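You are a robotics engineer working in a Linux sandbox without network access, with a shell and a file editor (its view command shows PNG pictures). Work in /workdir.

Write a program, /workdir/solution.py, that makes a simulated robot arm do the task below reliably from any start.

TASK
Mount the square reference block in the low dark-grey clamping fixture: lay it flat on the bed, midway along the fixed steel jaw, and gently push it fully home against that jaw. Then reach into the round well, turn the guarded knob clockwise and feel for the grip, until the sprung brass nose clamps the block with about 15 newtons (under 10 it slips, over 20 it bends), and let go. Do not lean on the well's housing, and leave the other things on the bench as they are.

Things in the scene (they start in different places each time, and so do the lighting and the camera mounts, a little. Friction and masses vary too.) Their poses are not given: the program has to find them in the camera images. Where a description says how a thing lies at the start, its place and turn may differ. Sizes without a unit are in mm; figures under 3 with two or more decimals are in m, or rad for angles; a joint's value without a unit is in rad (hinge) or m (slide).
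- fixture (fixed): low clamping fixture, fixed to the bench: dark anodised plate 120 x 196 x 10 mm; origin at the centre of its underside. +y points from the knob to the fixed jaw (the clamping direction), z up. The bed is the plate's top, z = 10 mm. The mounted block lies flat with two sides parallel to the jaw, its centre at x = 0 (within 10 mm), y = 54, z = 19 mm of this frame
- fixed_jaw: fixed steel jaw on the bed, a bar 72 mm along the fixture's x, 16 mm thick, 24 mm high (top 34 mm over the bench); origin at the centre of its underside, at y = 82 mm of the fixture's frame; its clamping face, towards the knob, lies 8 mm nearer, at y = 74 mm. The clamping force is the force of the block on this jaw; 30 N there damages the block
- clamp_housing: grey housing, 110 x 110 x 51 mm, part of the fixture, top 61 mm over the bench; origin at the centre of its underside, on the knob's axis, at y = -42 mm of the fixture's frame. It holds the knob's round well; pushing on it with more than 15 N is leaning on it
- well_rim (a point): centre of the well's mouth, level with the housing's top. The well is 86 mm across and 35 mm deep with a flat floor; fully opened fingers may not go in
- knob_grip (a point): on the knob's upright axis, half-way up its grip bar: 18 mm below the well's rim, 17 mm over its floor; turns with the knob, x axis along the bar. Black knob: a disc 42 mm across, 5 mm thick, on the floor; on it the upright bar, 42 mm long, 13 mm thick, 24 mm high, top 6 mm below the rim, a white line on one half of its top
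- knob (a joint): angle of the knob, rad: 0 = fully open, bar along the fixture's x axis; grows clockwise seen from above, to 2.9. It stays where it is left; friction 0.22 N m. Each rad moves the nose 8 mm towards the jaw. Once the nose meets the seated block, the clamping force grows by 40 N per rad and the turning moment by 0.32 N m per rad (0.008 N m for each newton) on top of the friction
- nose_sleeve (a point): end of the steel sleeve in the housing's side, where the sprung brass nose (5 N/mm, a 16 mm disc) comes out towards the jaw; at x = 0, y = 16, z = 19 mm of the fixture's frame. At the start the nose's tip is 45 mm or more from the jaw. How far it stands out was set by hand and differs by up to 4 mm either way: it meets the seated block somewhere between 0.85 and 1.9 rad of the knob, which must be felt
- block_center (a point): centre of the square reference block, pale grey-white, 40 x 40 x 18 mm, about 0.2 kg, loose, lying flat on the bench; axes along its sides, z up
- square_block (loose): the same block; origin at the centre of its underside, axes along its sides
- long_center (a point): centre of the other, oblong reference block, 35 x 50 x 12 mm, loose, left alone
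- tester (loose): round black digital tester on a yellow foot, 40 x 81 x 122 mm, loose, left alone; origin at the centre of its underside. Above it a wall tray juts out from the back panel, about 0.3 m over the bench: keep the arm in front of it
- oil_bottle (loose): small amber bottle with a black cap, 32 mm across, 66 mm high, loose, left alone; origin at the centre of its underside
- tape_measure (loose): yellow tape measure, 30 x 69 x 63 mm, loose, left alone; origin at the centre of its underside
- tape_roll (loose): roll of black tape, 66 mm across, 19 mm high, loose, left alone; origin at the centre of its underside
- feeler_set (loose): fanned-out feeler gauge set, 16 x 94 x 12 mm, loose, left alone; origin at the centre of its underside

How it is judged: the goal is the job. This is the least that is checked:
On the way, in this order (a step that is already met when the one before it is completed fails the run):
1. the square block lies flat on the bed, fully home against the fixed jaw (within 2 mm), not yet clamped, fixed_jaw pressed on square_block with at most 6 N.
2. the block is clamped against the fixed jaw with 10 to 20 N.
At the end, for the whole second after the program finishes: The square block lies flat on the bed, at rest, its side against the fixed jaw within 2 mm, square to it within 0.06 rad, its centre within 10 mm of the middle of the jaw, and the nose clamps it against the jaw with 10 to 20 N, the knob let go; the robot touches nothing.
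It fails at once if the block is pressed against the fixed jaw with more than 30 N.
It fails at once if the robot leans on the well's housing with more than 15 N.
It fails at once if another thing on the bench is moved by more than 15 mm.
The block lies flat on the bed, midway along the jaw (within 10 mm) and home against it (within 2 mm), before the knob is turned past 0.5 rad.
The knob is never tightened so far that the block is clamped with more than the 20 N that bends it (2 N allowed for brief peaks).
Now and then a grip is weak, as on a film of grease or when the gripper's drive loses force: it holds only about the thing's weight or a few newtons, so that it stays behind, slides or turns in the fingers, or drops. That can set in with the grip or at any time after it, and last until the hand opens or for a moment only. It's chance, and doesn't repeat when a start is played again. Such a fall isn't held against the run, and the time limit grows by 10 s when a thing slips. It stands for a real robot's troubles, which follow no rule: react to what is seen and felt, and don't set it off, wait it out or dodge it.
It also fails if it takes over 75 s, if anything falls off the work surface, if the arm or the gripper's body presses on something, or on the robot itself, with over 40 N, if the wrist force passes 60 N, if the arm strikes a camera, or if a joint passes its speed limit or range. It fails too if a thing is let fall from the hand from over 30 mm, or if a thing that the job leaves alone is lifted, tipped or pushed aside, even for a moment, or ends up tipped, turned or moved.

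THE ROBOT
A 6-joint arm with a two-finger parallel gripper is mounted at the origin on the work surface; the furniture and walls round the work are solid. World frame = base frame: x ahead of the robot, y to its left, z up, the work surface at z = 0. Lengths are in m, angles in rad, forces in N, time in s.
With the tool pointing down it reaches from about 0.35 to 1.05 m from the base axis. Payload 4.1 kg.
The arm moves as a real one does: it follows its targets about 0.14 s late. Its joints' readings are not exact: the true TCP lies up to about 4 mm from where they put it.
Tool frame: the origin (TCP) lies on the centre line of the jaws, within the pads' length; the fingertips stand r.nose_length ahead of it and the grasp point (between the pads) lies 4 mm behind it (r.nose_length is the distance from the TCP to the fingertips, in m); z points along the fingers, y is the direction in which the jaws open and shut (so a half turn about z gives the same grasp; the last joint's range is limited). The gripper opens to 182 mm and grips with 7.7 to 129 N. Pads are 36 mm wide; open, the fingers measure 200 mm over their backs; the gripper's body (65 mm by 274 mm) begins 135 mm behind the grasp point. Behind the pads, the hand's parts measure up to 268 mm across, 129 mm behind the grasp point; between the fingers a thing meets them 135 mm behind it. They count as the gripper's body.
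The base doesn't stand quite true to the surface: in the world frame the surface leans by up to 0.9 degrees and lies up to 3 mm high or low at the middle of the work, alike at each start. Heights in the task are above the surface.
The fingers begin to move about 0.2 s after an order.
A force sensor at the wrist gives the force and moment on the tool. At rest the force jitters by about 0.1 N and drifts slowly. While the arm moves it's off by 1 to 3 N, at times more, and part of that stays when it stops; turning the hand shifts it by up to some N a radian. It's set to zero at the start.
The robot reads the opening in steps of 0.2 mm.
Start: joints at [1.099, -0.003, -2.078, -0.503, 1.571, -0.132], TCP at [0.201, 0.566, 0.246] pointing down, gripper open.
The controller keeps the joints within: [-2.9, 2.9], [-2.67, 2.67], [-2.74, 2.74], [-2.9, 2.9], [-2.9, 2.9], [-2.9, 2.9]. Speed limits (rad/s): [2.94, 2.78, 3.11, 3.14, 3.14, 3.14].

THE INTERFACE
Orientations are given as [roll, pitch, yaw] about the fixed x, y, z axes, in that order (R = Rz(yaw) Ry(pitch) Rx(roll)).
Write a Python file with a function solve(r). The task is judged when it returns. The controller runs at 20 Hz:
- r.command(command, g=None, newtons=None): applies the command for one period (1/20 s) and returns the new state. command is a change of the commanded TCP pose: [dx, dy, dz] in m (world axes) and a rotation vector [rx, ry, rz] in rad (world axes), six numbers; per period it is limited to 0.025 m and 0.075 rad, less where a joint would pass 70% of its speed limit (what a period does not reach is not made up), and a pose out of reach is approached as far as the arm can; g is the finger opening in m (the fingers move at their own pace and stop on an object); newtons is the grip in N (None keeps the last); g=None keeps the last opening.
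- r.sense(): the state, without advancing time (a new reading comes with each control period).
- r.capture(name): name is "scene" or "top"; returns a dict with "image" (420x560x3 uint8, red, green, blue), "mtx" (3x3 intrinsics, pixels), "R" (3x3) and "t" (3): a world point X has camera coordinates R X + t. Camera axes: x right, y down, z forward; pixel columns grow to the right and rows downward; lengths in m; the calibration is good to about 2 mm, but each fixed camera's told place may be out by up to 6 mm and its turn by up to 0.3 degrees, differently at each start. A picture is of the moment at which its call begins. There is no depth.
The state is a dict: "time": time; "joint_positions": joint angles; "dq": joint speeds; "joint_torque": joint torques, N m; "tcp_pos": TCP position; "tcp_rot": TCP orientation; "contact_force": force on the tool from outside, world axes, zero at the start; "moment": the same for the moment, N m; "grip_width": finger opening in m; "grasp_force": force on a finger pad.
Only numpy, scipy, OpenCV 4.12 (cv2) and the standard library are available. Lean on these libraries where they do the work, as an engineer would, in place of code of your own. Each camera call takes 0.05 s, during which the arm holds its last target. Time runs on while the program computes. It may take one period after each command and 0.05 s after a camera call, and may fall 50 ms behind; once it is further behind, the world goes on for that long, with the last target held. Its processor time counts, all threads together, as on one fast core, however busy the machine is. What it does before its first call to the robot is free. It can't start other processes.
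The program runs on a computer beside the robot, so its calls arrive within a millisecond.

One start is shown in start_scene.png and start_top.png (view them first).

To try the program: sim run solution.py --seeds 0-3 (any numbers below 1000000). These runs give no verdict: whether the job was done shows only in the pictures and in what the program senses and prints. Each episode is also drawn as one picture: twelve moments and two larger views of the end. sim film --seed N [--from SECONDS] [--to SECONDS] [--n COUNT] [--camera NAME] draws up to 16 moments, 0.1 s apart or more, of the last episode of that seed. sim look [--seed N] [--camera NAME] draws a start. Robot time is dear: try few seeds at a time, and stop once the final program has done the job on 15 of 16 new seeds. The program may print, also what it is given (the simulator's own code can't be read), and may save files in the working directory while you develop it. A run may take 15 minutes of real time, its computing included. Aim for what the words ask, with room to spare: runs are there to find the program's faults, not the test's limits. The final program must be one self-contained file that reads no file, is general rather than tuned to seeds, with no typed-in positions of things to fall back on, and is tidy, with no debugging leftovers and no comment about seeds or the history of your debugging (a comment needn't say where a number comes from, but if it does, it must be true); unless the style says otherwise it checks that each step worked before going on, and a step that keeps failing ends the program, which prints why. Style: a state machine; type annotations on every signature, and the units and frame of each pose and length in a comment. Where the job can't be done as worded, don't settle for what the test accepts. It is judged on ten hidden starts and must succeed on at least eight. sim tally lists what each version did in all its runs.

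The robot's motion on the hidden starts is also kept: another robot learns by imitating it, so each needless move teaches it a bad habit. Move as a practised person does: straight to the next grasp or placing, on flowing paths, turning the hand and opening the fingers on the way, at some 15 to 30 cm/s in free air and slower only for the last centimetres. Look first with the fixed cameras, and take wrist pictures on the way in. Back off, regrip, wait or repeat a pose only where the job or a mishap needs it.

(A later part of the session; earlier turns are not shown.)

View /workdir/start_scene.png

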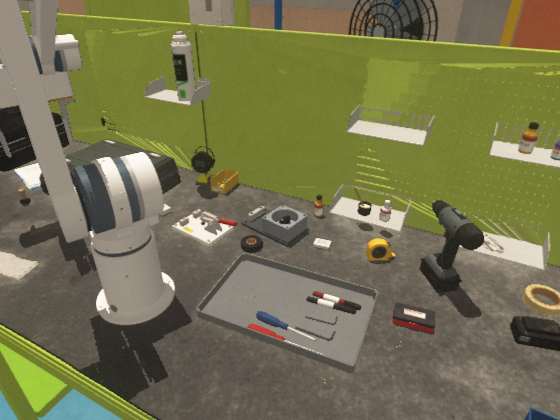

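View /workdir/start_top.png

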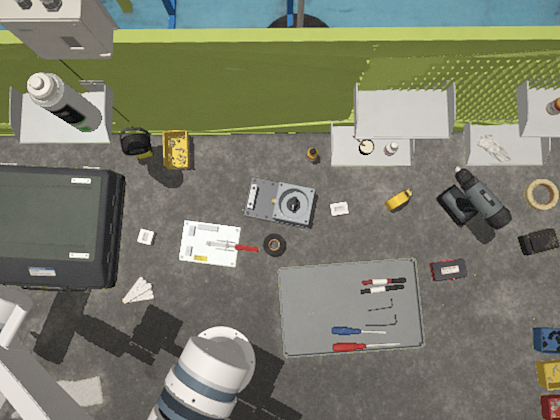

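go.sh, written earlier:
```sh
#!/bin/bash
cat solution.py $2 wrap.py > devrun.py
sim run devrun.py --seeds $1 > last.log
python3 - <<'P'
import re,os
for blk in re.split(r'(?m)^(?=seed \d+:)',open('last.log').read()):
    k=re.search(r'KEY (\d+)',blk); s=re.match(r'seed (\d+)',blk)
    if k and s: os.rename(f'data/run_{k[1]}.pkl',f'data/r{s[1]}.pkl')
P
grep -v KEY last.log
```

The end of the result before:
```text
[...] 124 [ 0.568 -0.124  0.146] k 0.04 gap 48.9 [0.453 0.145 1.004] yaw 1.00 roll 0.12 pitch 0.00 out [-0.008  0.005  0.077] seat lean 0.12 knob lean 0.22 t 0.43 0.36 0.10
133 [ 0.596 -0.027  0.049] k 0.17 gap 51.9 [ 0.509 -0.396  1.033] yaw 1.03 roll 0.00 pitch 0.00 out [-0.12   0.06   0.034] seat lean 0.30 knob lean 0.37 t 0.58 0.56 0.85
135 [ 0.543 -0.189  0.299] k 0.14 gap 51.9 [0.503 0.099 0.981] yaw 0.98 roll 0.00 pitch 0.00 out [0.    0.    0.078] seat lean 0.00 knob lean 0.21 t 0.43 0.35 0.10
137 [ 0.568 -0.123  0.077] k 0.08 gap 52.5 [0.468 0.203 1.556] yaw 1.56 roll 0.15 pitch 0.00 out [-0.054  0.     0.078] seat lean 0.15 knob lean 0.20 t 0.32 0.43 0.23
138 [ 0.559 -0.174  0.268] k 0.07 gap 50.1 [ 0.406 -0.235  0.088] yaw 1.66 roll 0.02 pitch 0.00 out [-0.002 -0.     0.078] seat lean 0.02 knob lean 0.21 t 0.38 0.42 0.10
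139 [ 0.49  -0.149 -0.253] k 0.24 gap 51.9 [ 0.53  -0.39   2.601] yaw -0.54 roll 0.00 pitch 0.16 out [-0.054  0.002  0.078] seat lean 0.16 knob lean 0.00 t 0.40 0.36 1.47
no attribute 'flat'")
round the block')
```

```bash
cd /workdir && wc -l solution.py && sed -n 1,520p solution.py
```

```bash
cd /workdir && sed -n 520,1100p solution.py
```

```bash
cd /workdir && cat offl.py dev.py go.sh wrap.py ed.py st.py t3.py; ls
```

```text
1081 solution.py
"""Mount the square reference block in the clamping fixture and clamp it with about 15 N.

Units are m, rad, N and s throughout. Frames:
  world    the robot's base frame, as the joint readings give it
  seen     the world as the top camera gives it; it is a few mm off, and the hand in the picture
           tells by how much
  fixture  origin under the plate's centre, +y from the knob to the fixed jaw, z up
  tool     origin at the TCP, z along the fingers, y the way they open
A hand pose is [x, y, z, lean_x, lean_y, yaw]: the TCP's position, and a hand that points straight
down, is turned by yaw and is then leant by the rotation vector (lean_x, lean_y, 0).
A flat pose is [x, y, yaw].
"""
from __future__ import annotations

import itertools
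from collections import Counter
from dataclasses import dataclass
from enum import Enum, auto
from typing import Any, Callable, Iterator, Sequence

import cv2
import numpy as np
from scipy import ndimage, optimize
from scipy.spatial.transform import Rotation

Array = np.ndarray
Leg = tuple[Array, float]  # a hand pose, and the speed in m/s on the way to it

DT = 0.05  # control period, s

# The parts, m, fixture frame.
BLOCK = (0.040, 0.040, 0.018)
BLOCK_WEIGHT = 2.0  # N
OBLONG = (0.035, 0.050, 0.012)
BED_Z = 0.010
JAW_FACE_Y = 0.074
JAW_TOP_Z = 0.034
NOSE_TOP_Z = 0.027
SEAT_Y = JAW_FACE_Y - BLOCK[1] / 2  # centre of the mounted block
KNOB_Y = -0.042
RIM_Z = 0.061
BAR_TOP_Z = 0.055
BAR_THICKNESS = 0.013
FIXTURE_BOXES = np.array([  # [low corner, high corner]
    [[-0.060, -0.098, -1.0], [0.060, 0.098, BED_Z]],
    [[-0.036, JAW_FACE_Y, -1.0], [0.036, 0.090, JAW_TOP_Z]],
    [[-0.055, -0.097, -1.0], [0.055, 0.013, RIM_Z]],
])

# The clamp.
CLAMP_FORCE = 15.0  # N
FORCE_PER_RAD = 40.0  # N for each rad of the knob, once the nose bears
MOMENT_PER_NEWTON = 0.008  # N m on the knob for each N of clamping force
NOSE_TRAVEL = 0.008  # m for each rad of the knob
KNOB_FRICTION = 0.22  # N m
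FIRST_BITE, LAST_BITE = 0.85, 1.9  # knob angles between which the nose meets the block, rad

# The hand, m, tool frame.
TIP = 0.008  # fingertips ahead of the TCP
PAD_WIDTH = 0.036
FINGER_THICKNESS = 0.009
BODY = (0.065, 0.274)
BODY_BOTTOM, BODY_RIM, BODY_TOP = 0.128, 0.256, 0.261  # behind the TCP; from above the rim is its outline
WRIST_RADIUS, WRIST_TOP = 0.038, 0.40
START_SAG = (0.0001, 0.0003, 0.0006)  # commanded TCP less its reading at the start, world axes
SENSOR_BACK = 0.27  # the force sensor, behind the TCP
READING_ERROR = np.array([0.0, 0.0, 0.0, 0.0, -0.004, -0.015])  # true hand pose less its reading, rad

# The arm, m: TCP to wrist, wrist to fourth joint, the arm's plane beside the base axis, the shoulder's
# height, and the least distance from shoulder to fourth joint.
WRIST_BACK, WRIST_LINK, ARM_SIDE, SHOULDER_Z, FOLDED_SPAN = 0.3075, 0.2227, 0.0787, 0.3116, 0.176

# The work cell, m, world frame: where things are looked for, and the furniture to keep out of.
WORK_AREA = np.array([[0.27, -0.60], [0.67, 0.30]])
FURNITURE = np.array([  # [low corner, high corner]
    [[0.692, -2.0, -1.0], [2.0, 2.0, 2.0]],  # back panel, less 2 mm: the hand may come closer to it
    [[0.565, 0.208, 0.325], [2.0, 0.44, 2.0]],  # left wall tray
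    [[0.575, 0.18, 0.095], [2.0, 0.44, 0.124]],  # headroom for the tester beneath it
    [[0.570, -2.0, 0.318], [2.0, -0.352, 2.0]],  # right wall trays
    [[0.565, -2.0, -1.0], [2.0, -0.32, 0.115]],  # low wall trays and what stands in them
    [[0.20, 0.285, -1.0], [0.55, 2.0, 0.135]],  # tool case
    [[0.30, -2.0, -1.0], [0.56, -0.625, 0.23]],  # drill
])
PANEL = FURNITURE[:1]
CAMERA_DOUBT = np.outer([-1, 1], [0.006, 0.006, 0.0])  # grows a box by what the camera may be off
CLEARANCE = 0.008  # wanted between the hand and anything else
GATES = np.array([[0.38, 0.22, 0.19], [0.46, -0.10, 0.16]])  # TCP positions on the way in: past the tool
# case, and round the base

# How the job is done.
FAST, NEAR, FINE = 0.28, 0.12, 0.04  # speeds, m/s
CREEP = 0.003  # speed when feeling for a contact, m/s
TURN_RATE, KNOB_RATE = 1.25, 0.6  # turning speeds of the hand when free and at the knob, rad/s
BLOCK_OPENING, RELEASE_OPENING, KNOB_OPENING = 0.053, 0.047, 0.030  # m
CARRY_GRIP, LIGHT_GRIP, KNOB_GRIP = 20.0, 7.7, 16.0  # N
KNOB_SLACK = np.array([3.0, 3.0, 6.0])  # forces at the knob that are put up with, N, world axes
KNOB_YIELD = np.array([1.2e-4, 1.2e-4, 4e-5])  # how far the hand gives way to more, m/N
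MAX_ROLL = 0.15  # of the hand against the block, rad: with more the higher finger barely reaches it
OUT_OF_WELL = 0.034  # how far the hand is drawn back from the knob to be over the rim, m
BLOCK_LEAD = 0.004  # the block is held this far along tool x, so that it meets the jaw before the pads
CARRY_HEIGHT = RIM_Z + 0.017  # of the block's underside over the bench, m
MAX_TRIES = 4  # of any one step


class Failure(Exception):
    """The job cannot go on."""


# ---------------------------------------------------------------------------------------- geometry

def bench_z(xy: Array) -> float:
    """Height of the bench, m, at a world position: the base stands slightly out of true."""
    return float(-0.0009 - 0.0035 * (xy[0] - 0.44) + 0.0055 * xy[1])


def turn_z(angle: float) -> Array:
    """Matrix of a turn about z by an angle in rad."""
    c, s = np.cos(angle), np.sin(angle)
    return np.array([[c, -s, 0.0], [s, c, 0.0], [0.0, 0.0, 1.0]])


def place(flat: Sequence[float], points: Any) -> Array:
    """Points, m, of a thing that lies on the bench at a flat pose, in that pose's parent frame."""
    return np.asarray(points) @ turn_z(flat[2]).T + [flat[0], flat[1], bench_z(flat)]


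def local(flat: Sequence[float], points: Array) -> Array:
    """The inverse of place()."""
    return (points - [flat[0], flat[1], bench_z(flat)]) @ turn_z(flat[2])


def attitude(pose: Array) -> Rotation:
    """Tool-to-world rotation of one hand pose, or of each of several."""
    zero = np.zeros_like(pose[..., 5:])
    down = Rotation.from_euler("xyz", np.concatenate([zero + np.pi, zero, pose[..., 5:]], axis=-1))
    return Rotation.from_rotvec(np.concatenate([pose[..., 3:5], zero], axis=-1)) * down


def pose_of(position: Array, turn: Rotation, near_yaw: float) -> Array:
    """The hand pose for a TCP position, m, and a tool-to-world rotation, its yaw within pi of `near_yaw`."""
    lean = Rotation.align_vectors(turn.apply([0, 0, 1]), [0, 0, -1])[0]
    across = (lean.inv() * turn).apply([1, 0, 0])
    yaw = near_yaw + (np.arctan2(across[1], across[0]) - near_yaw + np.pi) % (2 * np.pi) - np.pi
    return np.r_[position, lean.as_rotvec()[:2], yaw]


def hand_pose(point: Array, held: Sequence[float], yaw: float, roll: float, pitch: float) -> Array:
    """Hand pose that puts the tool-frame point `held` at `point`, m.

    A positive pitch leans the wrist towards -x of the tool, a positive roll then towards -y, rad.
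    """
    turn = Rotation.from_euler("yxz", [pitch, np.pi - roll, yaw])
    return pose_of(point - turn.apply(held), turn, yaw)


def roll_of(pose: Array) -> float:
    """The roll, rad, that hand_pose() would need for a hand pose."""
    return float(np.arcsin(attitude(pose).apply([0, 1, 0])[2]))


def shifted(pose: Array, offset: Any) -> Array:
    """A hand pose moved by an offset, m, in the pose's own parent frame."""
    return pose + np.r_[offset, 0.0, 0.0, 0.0]


def withdrawn(pose: Array, distance: float) -> Array:
    """A hand pose drawn back along its fingers by a distance in m."""
    return shifted(pose, attitude(pose).apply([0.0, 0.0, -distance]))


def dip(pose: Array) -> float:
    """About how much lower, m, the open fingers' corners hang because the hand leans."""
    return float(np.linalg.norm(pose[3:5]) * (BLOCK_OPENING / 2 + FINGER_THICKNESS))


def rectangle(x: float, y: float, size_x: float, size_y: float, z: float) -> Array:
    """Corners of a level rectangle centred on (x, y, z), anticlockwise, m."""
    return np.array([[x + i * size_x / 2, y + j * size_y / 2, z]
                     for i, j in ((1, 1), (-1, 1), (-1, -1), (1, -1))])


def circle(diameter: float, z: float) -> Array:
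    """Twenty points on a level circle about the z axis, m."""
    angle = np.linspace(0, 2 * np.pi, 20, endpoint=False)
    return np.column_stack([diameter / 2 * np.cos(angle), diameter / 2 * np.sin(angle), np.full(20, z)])


def outline(corners: Array, count: int) -> Array:
    """`count` points along each side of a polygon."""
    return np.linspace(corners, np.roll(corners, -1, axis=0), count, endpoint=False).reshape(-1, 3)


def finger_points(opening: float, heights: Sequence[float] = (0.0,)) -> Array:
    """Points round both fingers at some heights over their tips, m, tool frame."""
    middle = (opening + FINGER_THICKNESS) / 2
    return np.vstack([outline(rectangle(0, side * middle, PAD_WIDTH, FINGER_THICKNESS, TIP - height), 2)
                      for side in (-1, 1) for height in heights])


HAND_POINTS = np.vstack(  # the gripper's body and the wrist, m, tool frame
    [outline(rectangle(0, 0, *BODY, -back), 12) for back in (BODY_BOTTOM, BODY_TOP)]
    + [circle(2 * WRIST_RADIUS, -back) for back in np.linspace(BODY_TOP + 0.02, WRIST_TOP, 4)])


def swept(poses: Array, points: Array) -> Array:
    """Tool-frame points at each of some hand poses, as one list of positions, m."""
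    poses = np.atleast_2d(poses)
    return (points @ attitude(poses).as_matrix().transpose(0, 2, 1) + poses[:, None, :3]).reshape(-1, 3)


def box_gap(points: Array, boxes: Array) -> float:
    """Least gap, m, between points and axis-aligned boxes; negative inside one."""
    spread = np.ascontiguousarray(points.T)
    return min(float(np.maximum(low[:, None] - spread, spread - high[:, None]).max(axis=0).min())
               for low, high in boxes)


def furniture_gap(poses: Array, offset: Array, boxes: Array = FURNITURE) -> float:
    """Least gap, m, between furniture and the hand's body at seen-frame poses; `offset` is seen minus world."""
    return box_gap(swept(poses, HAND_POINTS) - offset[:3], boxes)


def elbow_room(poses: Array) -> float:
    """By how much, m, the hand poses keep the fourth joint farther out than the folded elbow allows."""
    up = attitude(poses).apply([0.0, 0.0, -1.0])
    wrist = poses[:, :3] + WRIST_BACK * up
    radius = np.linalg.norm(wrist[:, :2], axis=1)
    slope = np.arctan2(-np.sum(up[:, :2] * wrist[:, :2], axis=1) / radius, up[:, 2])
    span = np.hypot(np.sqrt(radius ** 2 - ARM_SIDE ** 2) - WRIST_LINK * np.cos(slope),
                    wrist[:, 2] - WRIST_LINK * np.sin(slope) - SHOULDER_Z)
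    return float(span.min() - FOLDED_SPAN)


def glide(start: Array, legs: Sequence[Leg]) -> Array:
    """Hand poses, one for each period, through the legs' poses with the corners rounded off."""
    poses = np.array([start] + [pose for pose, _ in legs])
    steps = np.diff(poses, axis=0)
    spans = np.maximum(np.linalg.norm(steps[:, :3], axis=1) / [speed for _, speed in legs],
                       np.linalg.norm(steps[:, 3:], axis=1) / TURN_RATE)
    times = np.r_[0.0, np.cumsum(spans + 1e-6)]
    clock = np.arange(-3 * DT, times[-1] + 5 * DT, DT)
    path = np.column_stack([np.interp(clock, times, column) for column in poses.T])
    window = np.hanning(11)
    return ndimage.convolve1d(path, window / window.sum(), axis=0, mode="nearest")


# ------------------------------------------------------------------------------------------ vision

class Picture:
    """A picture from a fixed camera. Positions are in m in the seen frame, pixels are (column, row)."""

    def __init__(self, shot: dict[str, Array]) -> None:
        self.rgb = shot["image"].astype(np.float32)
        self.grey = self.rgb.mean(axis=2)
        self.matrix = shot["mtx"] @ np.column_stack([shot["R"], shot["t"]])
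        self.eye = -shot["R"].T @ shot["t"]

    def project(self, points: Array) -> Array:
        scaled = points @ self.matrix[:, :3].T + self.matrix[:, 3]
        return scaled[..., :2] / scaled[..., 2:]

    def on_plane(self, pixels: Array, z: float) -> Array:
        rays = np.linalg.solve(self.matrix[:, :3], np.column_stack([pixels, np.ones(len(pixels))]).T).T
        return self.eye + rays * (z - self.eye[2]) / rays[:, 2:]

    def sample(self, points: Array, layer: Array | None = None, order: int = 1) -> Array:
        """Brightness, or the value of another image-sized layer, where the points appear."""
        pixels = self.project(points)
        return ndimage.map_coordinates(self.grey if layer is None else layer,
                                       [pixels[..., 1], pixels[..., 0]], order=order, mode="nearest")

    def mask(self, points: Array, margin: int) -> Array:
        """The pixels within a margin of the points' convex hull."""
        hull = cv2.convexHull(np.round(self.project(points)).astype(np.int32))
        filled = cv2.fillConvexPoly(np.zeros(self.grey.shape, np.uint8), hull, 1)
        return cv2.dilate(filled, np.ones((2 * margin + 1,) * 2, np.uint8)) > 0


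@dataclass
class Fixture:
    flat: Array  # flat pose, seen frame
    knob: float  # the knob's angle, rad, clockwise from fully open
    gap: float  # from the nose's tip to the jaw, m


@dataclass
class Block:
    flat: Array  # flat pose, seen frame
    base: float  # height of its underside over the bench, m


def box_faces(top: Array, height: float, eye: Array) -> list[Array]:
    """The faces of an upright box that can be seen from `eye`, the top last."""
    drop = np.array([0.0, 0.0, height])
    sides = [np.array([a, b, b - drop, a - drop]) for a, b in zip(top, np.roll(top, -1, axis=0))
             if (b - a)[0] * (eye - a)[1] < (b - a)[1] * (eye - a)[0]]
    return sides + [top]


def coverage(polygon: Array, pixels: Array) -> Array:
    """The share of each pixel that a convex polygon covers."""
    edges = np.roll(polygon, -1, axis=0) - polygon
    normals = edges[:, ::-1] * [-1, 1] / (np.linalg.norm(edges, axis=1, keepdims=True) + 1e-9)
    normals *= np.sign(np.sum(normals * (polygon.mean(axis=0) - polygon)))
    inside = normals @ pixels.T - np.sum(normals * polygon, axis=1, keepdims=True)
    return np.clip(0.5 + inside.min(axis=0) / 1.3, 0, 1)


def fit_faces(picture: Picture, model: Callable[[Array], list[Array]], guesses: Sequence[Array],
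              region: Array) -> tuple[Array, float]:
    """Fit a model of evenly coloured faces, listed back to front, to a region of the picture.

    The parameters are a flat pose and maybe one more angle; the best of the guesses is refined.
    Returns the parameters, and the share of the region's contrast that is left unexplained.
    """
    rows, columns = np.nonzero(region)
    pixels, seen = np.column_stack([columns, rows]).astype(float), picture.rgb[rows, columns]

    def residual(parameters: Array) -> Array:
        free, layers = np.ones(len(pixels)), []
        for face in reversed(model(parameters)):
            layers.append(free * coverage(picture.project(face), pixels))
            free = free - layers[-1]
        shares = np.array(layers + [free])
        colours = np.linalg.solve(shares @ shares.T + 1e-3 * np.eye(len(shares)), shares @ seen)
        return (shares.T @ colours - seen).ravel()

    guess = min(guesses, key=lambda parameters: np.abs(residual(parameters)).sum())
    unit = np.array([0.001, 0.001, 0.02, 0.1])[:len(guess)]
    origin = guess - 10 * unit  # so that the solver's relative steps are a tenth of a unit
    fit = optimize.least_squares(lambda steps: residual(origin + steps * unit), np.full(len(guess), 10.0),
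                                 diff_step=0.01, loss="soft_l1", f_scale=15, max_nfev=12, xtol=2e-3, ftol=1e-3)
    return origin + fit.x * unit, float(np.sqrt(np.mean(fit.fun ** 2)) / seen.std())


def fixture_faces(flat: Array, knob_angle: float, eye: Array) -> list[Array]:
    """Plate, jaw, housing, bolts, well, knob and its white line, back to front, m, seen frame."""
    knob = [*place(flat, [0, KNOB_Y, 0])[:2], flat[2] - knob_angle]
    bolts = np.vstack([[[-0.024, 0.082, JAW_TOP_Z], [0.024, 0.082, JAW_TOP_Z]], rectangle(0, KNOB_Y, 0.09, 0.09, RIM_Z)])
    return [*box_faces(place(flat, rectangle(0, 0, 0.120, 0.196, BED_Z)), BED_Z, eye),
            *box_faces(place(flat, rectangle(0, 0.082, 0.072, 0.016, JAW_TOP_Z)), JAW_TOP_Z - BED_Z, eye),
            *box_faces(place(flat, rectangle(0, KNOB_Y, 0.110, 0.110, RIM_Z)), RIM_Z - BED_Z, eye),
            *[place(flat, rectangle(x, y, 0.006, 0.006, z)) for x, y, z in bolts],
            place(knob, circle(0.086, RIM_Z)),
            place(knob, circle(0.086, 0.026)),
            place(knob, circle(0.042, 0.031)),
            place(knob, rectangle(0, 0, 0.042, BAR_THICKNESS, BAR_TOP_Z)),
            place(knob, rectangle(-0.011, 0, 0.016, 0.003, BAR_TOP_Z))]


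def fixture_guesses(picture: Picture) -> list[Array]:
    """Rough flat poses, best first: a dark knob in a pale housing, with a bright bar beside it."""
    xs, ys = np.mgrid[WORK_AREA[0, 0]:WORK_AREA[1, 0]:0.003, WORK_AREA[0, 1]:WORK_AREA[1, 1]:0.003]
    plan = picture.sample(np.stack([xs, ys, np.full_like(xs, 0.043)], axis=-1))
    spot = (np.hypot(*np.mgrid[-17:18, -17:18]) > 7).astype(np.float32)
    score = cv2.matchTemplate(np.pad(plan, 17, mode="edge"), spot, cv2.TM_CCOEFF_NORMED)
    peaks = np.argwhere(score == ndimage.maximum_filter(score, 15))
    peaks = peaks[np.argsort(-score[tuple(peaks.T)])[:5]]

    def row(y: float, z: float) -> Array:
        return np.linspace([-0.033, y - KNOB_Y, z], [0.033, y - KNOB_Y, z], 20)

    points = np.vstack([circle(0.025, 0.04), circle(0.098, RIM_Z), row(0.077, JAW_TOP_Z), row(0.087, JAW_TOP_Z),
                        row(0.055, BED_Z), row(0.105, 0.0)])
    tones = np.repeat([0.0, 0.7, 1.0, 1.0, 0.35, 0.35], 20)
    yaws = np.arange(-np.pi, np.pi, 0.04)
    turned = np.array([points @ turn_z(yaw).T for yaw in yaws])
    ranked = []
    for i, j in peaks:
        match = np.corrcoef(tones, picture.sample(turned + [xs[i, j], ys[i, j], 0.0]))[0, 1:]
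        knob = (xs[i, j], ys[i, j], yaws[np.argmax(match)])
        ranked.append((match.max(), np.r_[place(knob, [0, -KNOB_Y, 0])[:2], knob[2]]))
    return [flat for _, flat in sorted(ranked, key=lambda entry: -entry[0])]


def nose_gap(picture: Picture, flat: Array) -> float:
    """Distance, m, from the brass nose's tip to the jaw of the fixture at a flat pose."""
    xs, ys = np.mgrid[-0.005:0.0051:0.0025, 0.014:0.040:0.0005]
    strip = place(flat, np.stack([xs, ys, np.full_like(xs, 0.023)], axis=-1))
    brass = picture.sample(strip, picture.rgb[..., 0] - picture.rgb[..., 2]).mean(axis=0)
    weight = np.clip(brass - (brass.max() + np.median(brass)) / 2, 1e-9, None)
    return float(max(JAW_FACE_Y - np.average(ys[0], weights=weight) - 0.002, 0.045))


def find_fixture(picture: Picture) -> Fixture | None:
    """The fixture in a top picture, if it can be made out."""
    for guess in fixture_guesses(picture):
        found = np.r_[guess, 0.12]
        for step in (0.04, 0.02):
            knob = place(found, [0, KNOB_Y, 0])
            swung = [np.r_[place([*knob[:2], yaw], [0, -KNOB_Y, 0])[:2], yaw, found[3]]
                     for yaw in found[2] + step * np.arange(-3, 4)]
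            region = picture.mask(np.vstack(fixture_faces(found[:3], 0.0, picture.eye)), 1)
            found, misfit = fit_faces(picture, lambda p: fixture_faces(p[:3], p[3], picture.eye), swung, region)
        if misfit < 0.65:
            return Fixture(found[:3], float(np.clip(found[3], 0.0, 0.4)), nose_gap(picture, found))
    return None


def fit_block(picture: Picture, guess: Array, size: Sequence[float], base: float,
              behind: Sequence[Array] = ()) -> tuple[Array, float]:
    """Flat pose, seen frame, and misfit of a block `base` m over the bench, in front of some faces."""
    def faces(flat: Array) -> list[Array]:
        return box_faces(place(flat, rectangle(0, 0, size[0], size[1], base + size[2])), size[2], picture.eye)

    return fit_faces(picture, lambda flat: [*behind, *faces(flat)], [guess], picture.mask(np.vstack(faces(guess)), 3))


def blobs(picture: Picture, mask: Array) -> Iterator[tuple[Array, Array]]:
    """Flat pose, seen frame, and side lengths, m, of each block-sized patch of a mask, were it a block's top."""
    count, labels, stats, _ = cv2.connectedComponentsWithStats(
        cv2.morphologyEx(mask.astype(np.uint8), cv2.MORPH_OPEN, np.ones((5, 5), np.uint8)))
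    for label in range(1, count):
        if 90 < stats[label, cv2.CC_STAT_AREA] < 400:
            top = picture.on_plane(np.argwhere(labels == label)[:, ::-1], BLOCK[2])
            centre, sides, degrees = cv2.minAreaRect(top[:, :2].astype(np.float32))
            if np.all((WORK_AREA[0] < centre) & (centre < WORK_AREA[1])):
                yield np.array([*centre, np.radians(degrees + 90 * (sides[0] > sides[1]))]), np.array(sides)


def support(fixture: Fixture, flat: Array) -> float:
    """Height over the bench, m, of what lies under a block at a flat pose."""
    xy = local(fixture.flat, np.r_[flat[:2], 0.0])[:2]
    return max([high[2] for low, high in FIXTURE_BOXES if np.all((low[:2] < xy) & (xy < high[:2]))], default=0.0)


def find_block(picture: Picture, fixture: Fixture, first: Picture) -> Block | None:
    """The square block: a pale square on the bench, or one that has appeared since the first picture."""
    guesses: list[Array] = []
    for level in range(220, 80, -20):
        for guess, sides in blobs(picture, picture.rgb.min(axis=2) > level):
            if (sides.min() > 0.03 and sides.max() < 0.056 and support(fixture, guess) == 0.0
                    and all(np.linalg.norm(guess[:2] - other[:2]) > 0.004 for other in guesses)):
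                guesses.append(guess)
    fits = []
    for guess in guesses:
        flat, misfit = fit_block(picture, guess, BLOCK, 0.0)
        if misfit < 0.5 and misfit < fit_block(picture, guess, OBLONG, 0.0)[1]:
            fits.append((misfit, Block(flat, 0.0)))
    if not fits:
        for guess, _ in blobs(picture, picture.grey - first.grey > 18):
            base = support(fixture, guess)
            guess[:2] = picture.on_plane(picture.project(np.r_[guess[:2], BLOCK[2]])[None], base + BLOCK[2])[0, :2]
            flat, misfit = fit_block(picture, guess, BLOCK, base, fixture_faces(fixture.flat, fixture.knob, picture.eye))
            if base > 0.0 and misfit < 0.6:
                fits.append((misfit, Block(flat, base)))
    return min(fits, key=lambda fit: fit[0])[1] if fits else None


def free_room(picture: Picture, block: Array) -> tuple[Array, Array]:
    """For each pixel, the distance in m to the nearest other thing, and to the nearest tall one.

    The tall things near the work are the coloured ones: tape measure, bottle, bin, tester.
    """
    own = picture.mask(place(block, np.vstack([rectangle(0, 0, *BLOCK[:2], z) for z in (0, BLOCK[2])])), 2)
    around = picture.mask(place(block, circle(0.2, 0.0)), 0)
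    ratio = cv2.blur(picture.rgb, (3, 3)) / np.median(picture.rgb[around], axis=0)
    coloured = np.ptp(ratio, axis=2) > 0.35
    taken = (coloured | (ratio.mean(axis=2) > 1.4) | (ratio.mean(axis=2) < 0.55)) & ~own
    tall = ndimage.binary_opening(coloured, np.ones((4, 4)))
    scale = 0.1 / np.linalg.norm(np.diff(picture.project(place(block, [[0, 0, 0], [0, 0.1, 0]])), axis=0))
    return ndimage.distance_transform_edt(~taken) * scale, ndimage.distance_transform_edt(~tall) * scale


def find_hand(picture: Picture, pose: Array, azimuth: float) -> Array | None:
    """How far the hand appears from a hand pose, [dx, dy] in m, going by the edges of its white top.

    `azimuth` is the arm's heading, rad; the forearm hides the edges that lie that way.
    """
    along = np.arange(0.062, 0.122, 0.005)
    edge = [((sx * BODY[0] / 2, sy * y), (sx, 0)) for sx in (-1, 1) for sy in (-1, 1) for y in along]
    edge += [((x, sy * BODY[1] / 2), (0, sy)) for sy in (-1, 1) for x in np.linspace(-0.018, 0.018, 13)]
    turn = attitude(pose).as_matrix()
    spots, normals = (np.array(column) @ turn[:, :2].T for column in zip(*edge))
    top = pose[:3] - BODY_RIM * turn[:, 2]
    wrist = picture.on_plane(picture.project(top - 0.06 * turn[:, 2])[None], top[2])[0]
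    arm = (top + spots - wrist) @ turn_z(azimuth)
    clear = np.hypot(np.maximum(arm[:, 0], 0.0), arm[:, 1]) > 0.055
    spots, normals = spots[clear], normals[clear]

    design = np.column_stack([normals[:, :2], np.cross(spots, normals)[:, 2]])  # edge shifts for [dx, dy, dyaw]
    reach = np.arange(-0.018, 0.018, 0.00025)
    profiles = picture.sample(top + spots[:, None] + reach[:, None] * normals[:, None])
    fall = np.clip(-ndimage.gaussian_filter1d(profiles, 5, axis=1, order=1), 0.0, None)

    shifts = np.mgrid[-0.015:0.015:0.001, -0.015:0.015:0.001].reshape(2, -1).T
    columns = np.clip(np.searchsorted(reach, shifts @ design[:, :2].T), 0, len(reach) - 1)
    rough = shifts[np.argmax(np.sqrt(fall)[np.arange(len(spots)), columns].sum(axis=1))]

    fall *= np.abs(reach - (design[:, :2] @ rough)[:, None]) < 0.004
    sharp = fall.max(axis=1) > 0.6
    design, outward = design[sharp], reach[fall.argmax(axis=1)][sharp] - 0.0005

    def residual(offset: Array) -> Array:
        return np.r_[design @ offset - outward, 0.3 * offset[2]]

    fit = optimize.least_squares(residual, np.r_[rough, 0.0], loss="soft_l1", f_scale=0.0004,
                                 x_scale=[1e-3, 1e-3, 1e-2])
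    agreed = design[np.abs(fit.fun[:-1]) < 0.0015, :2]
    return fit.x[:2] if np.linalg.eigvalsh(agreed.T @ agreed)[0] > 5 else None  # pinned both ways?


# ---------------------------------------------------------------------------------------- planning

@dataclass
class Grasp:
    """A way to take the block and to bring it to the bed. Hand poses are in the seen frame."""
    pick: Array  # hand pose at the block
    held: Array  # centre of the block's underside, m, tool frame
    roll: float  # lean of the hand against the block, rad, as in hand_pose()
    pitch: float
    way_in: list[Leg]  # from wherever the hand is to `pick`
    way_out: list[Leg]  # from `pick` until the block is clear of its surroundings


def underside(roll: float, pitch: float, lean: float) -> Array:
    """Where to hold the centre of the block's underside, m, tool frame, so that no fingertip touches down.

    `roll` and `pitch` are the hand's against the block, `lean` is its roll at the bed, rad.
    """
```

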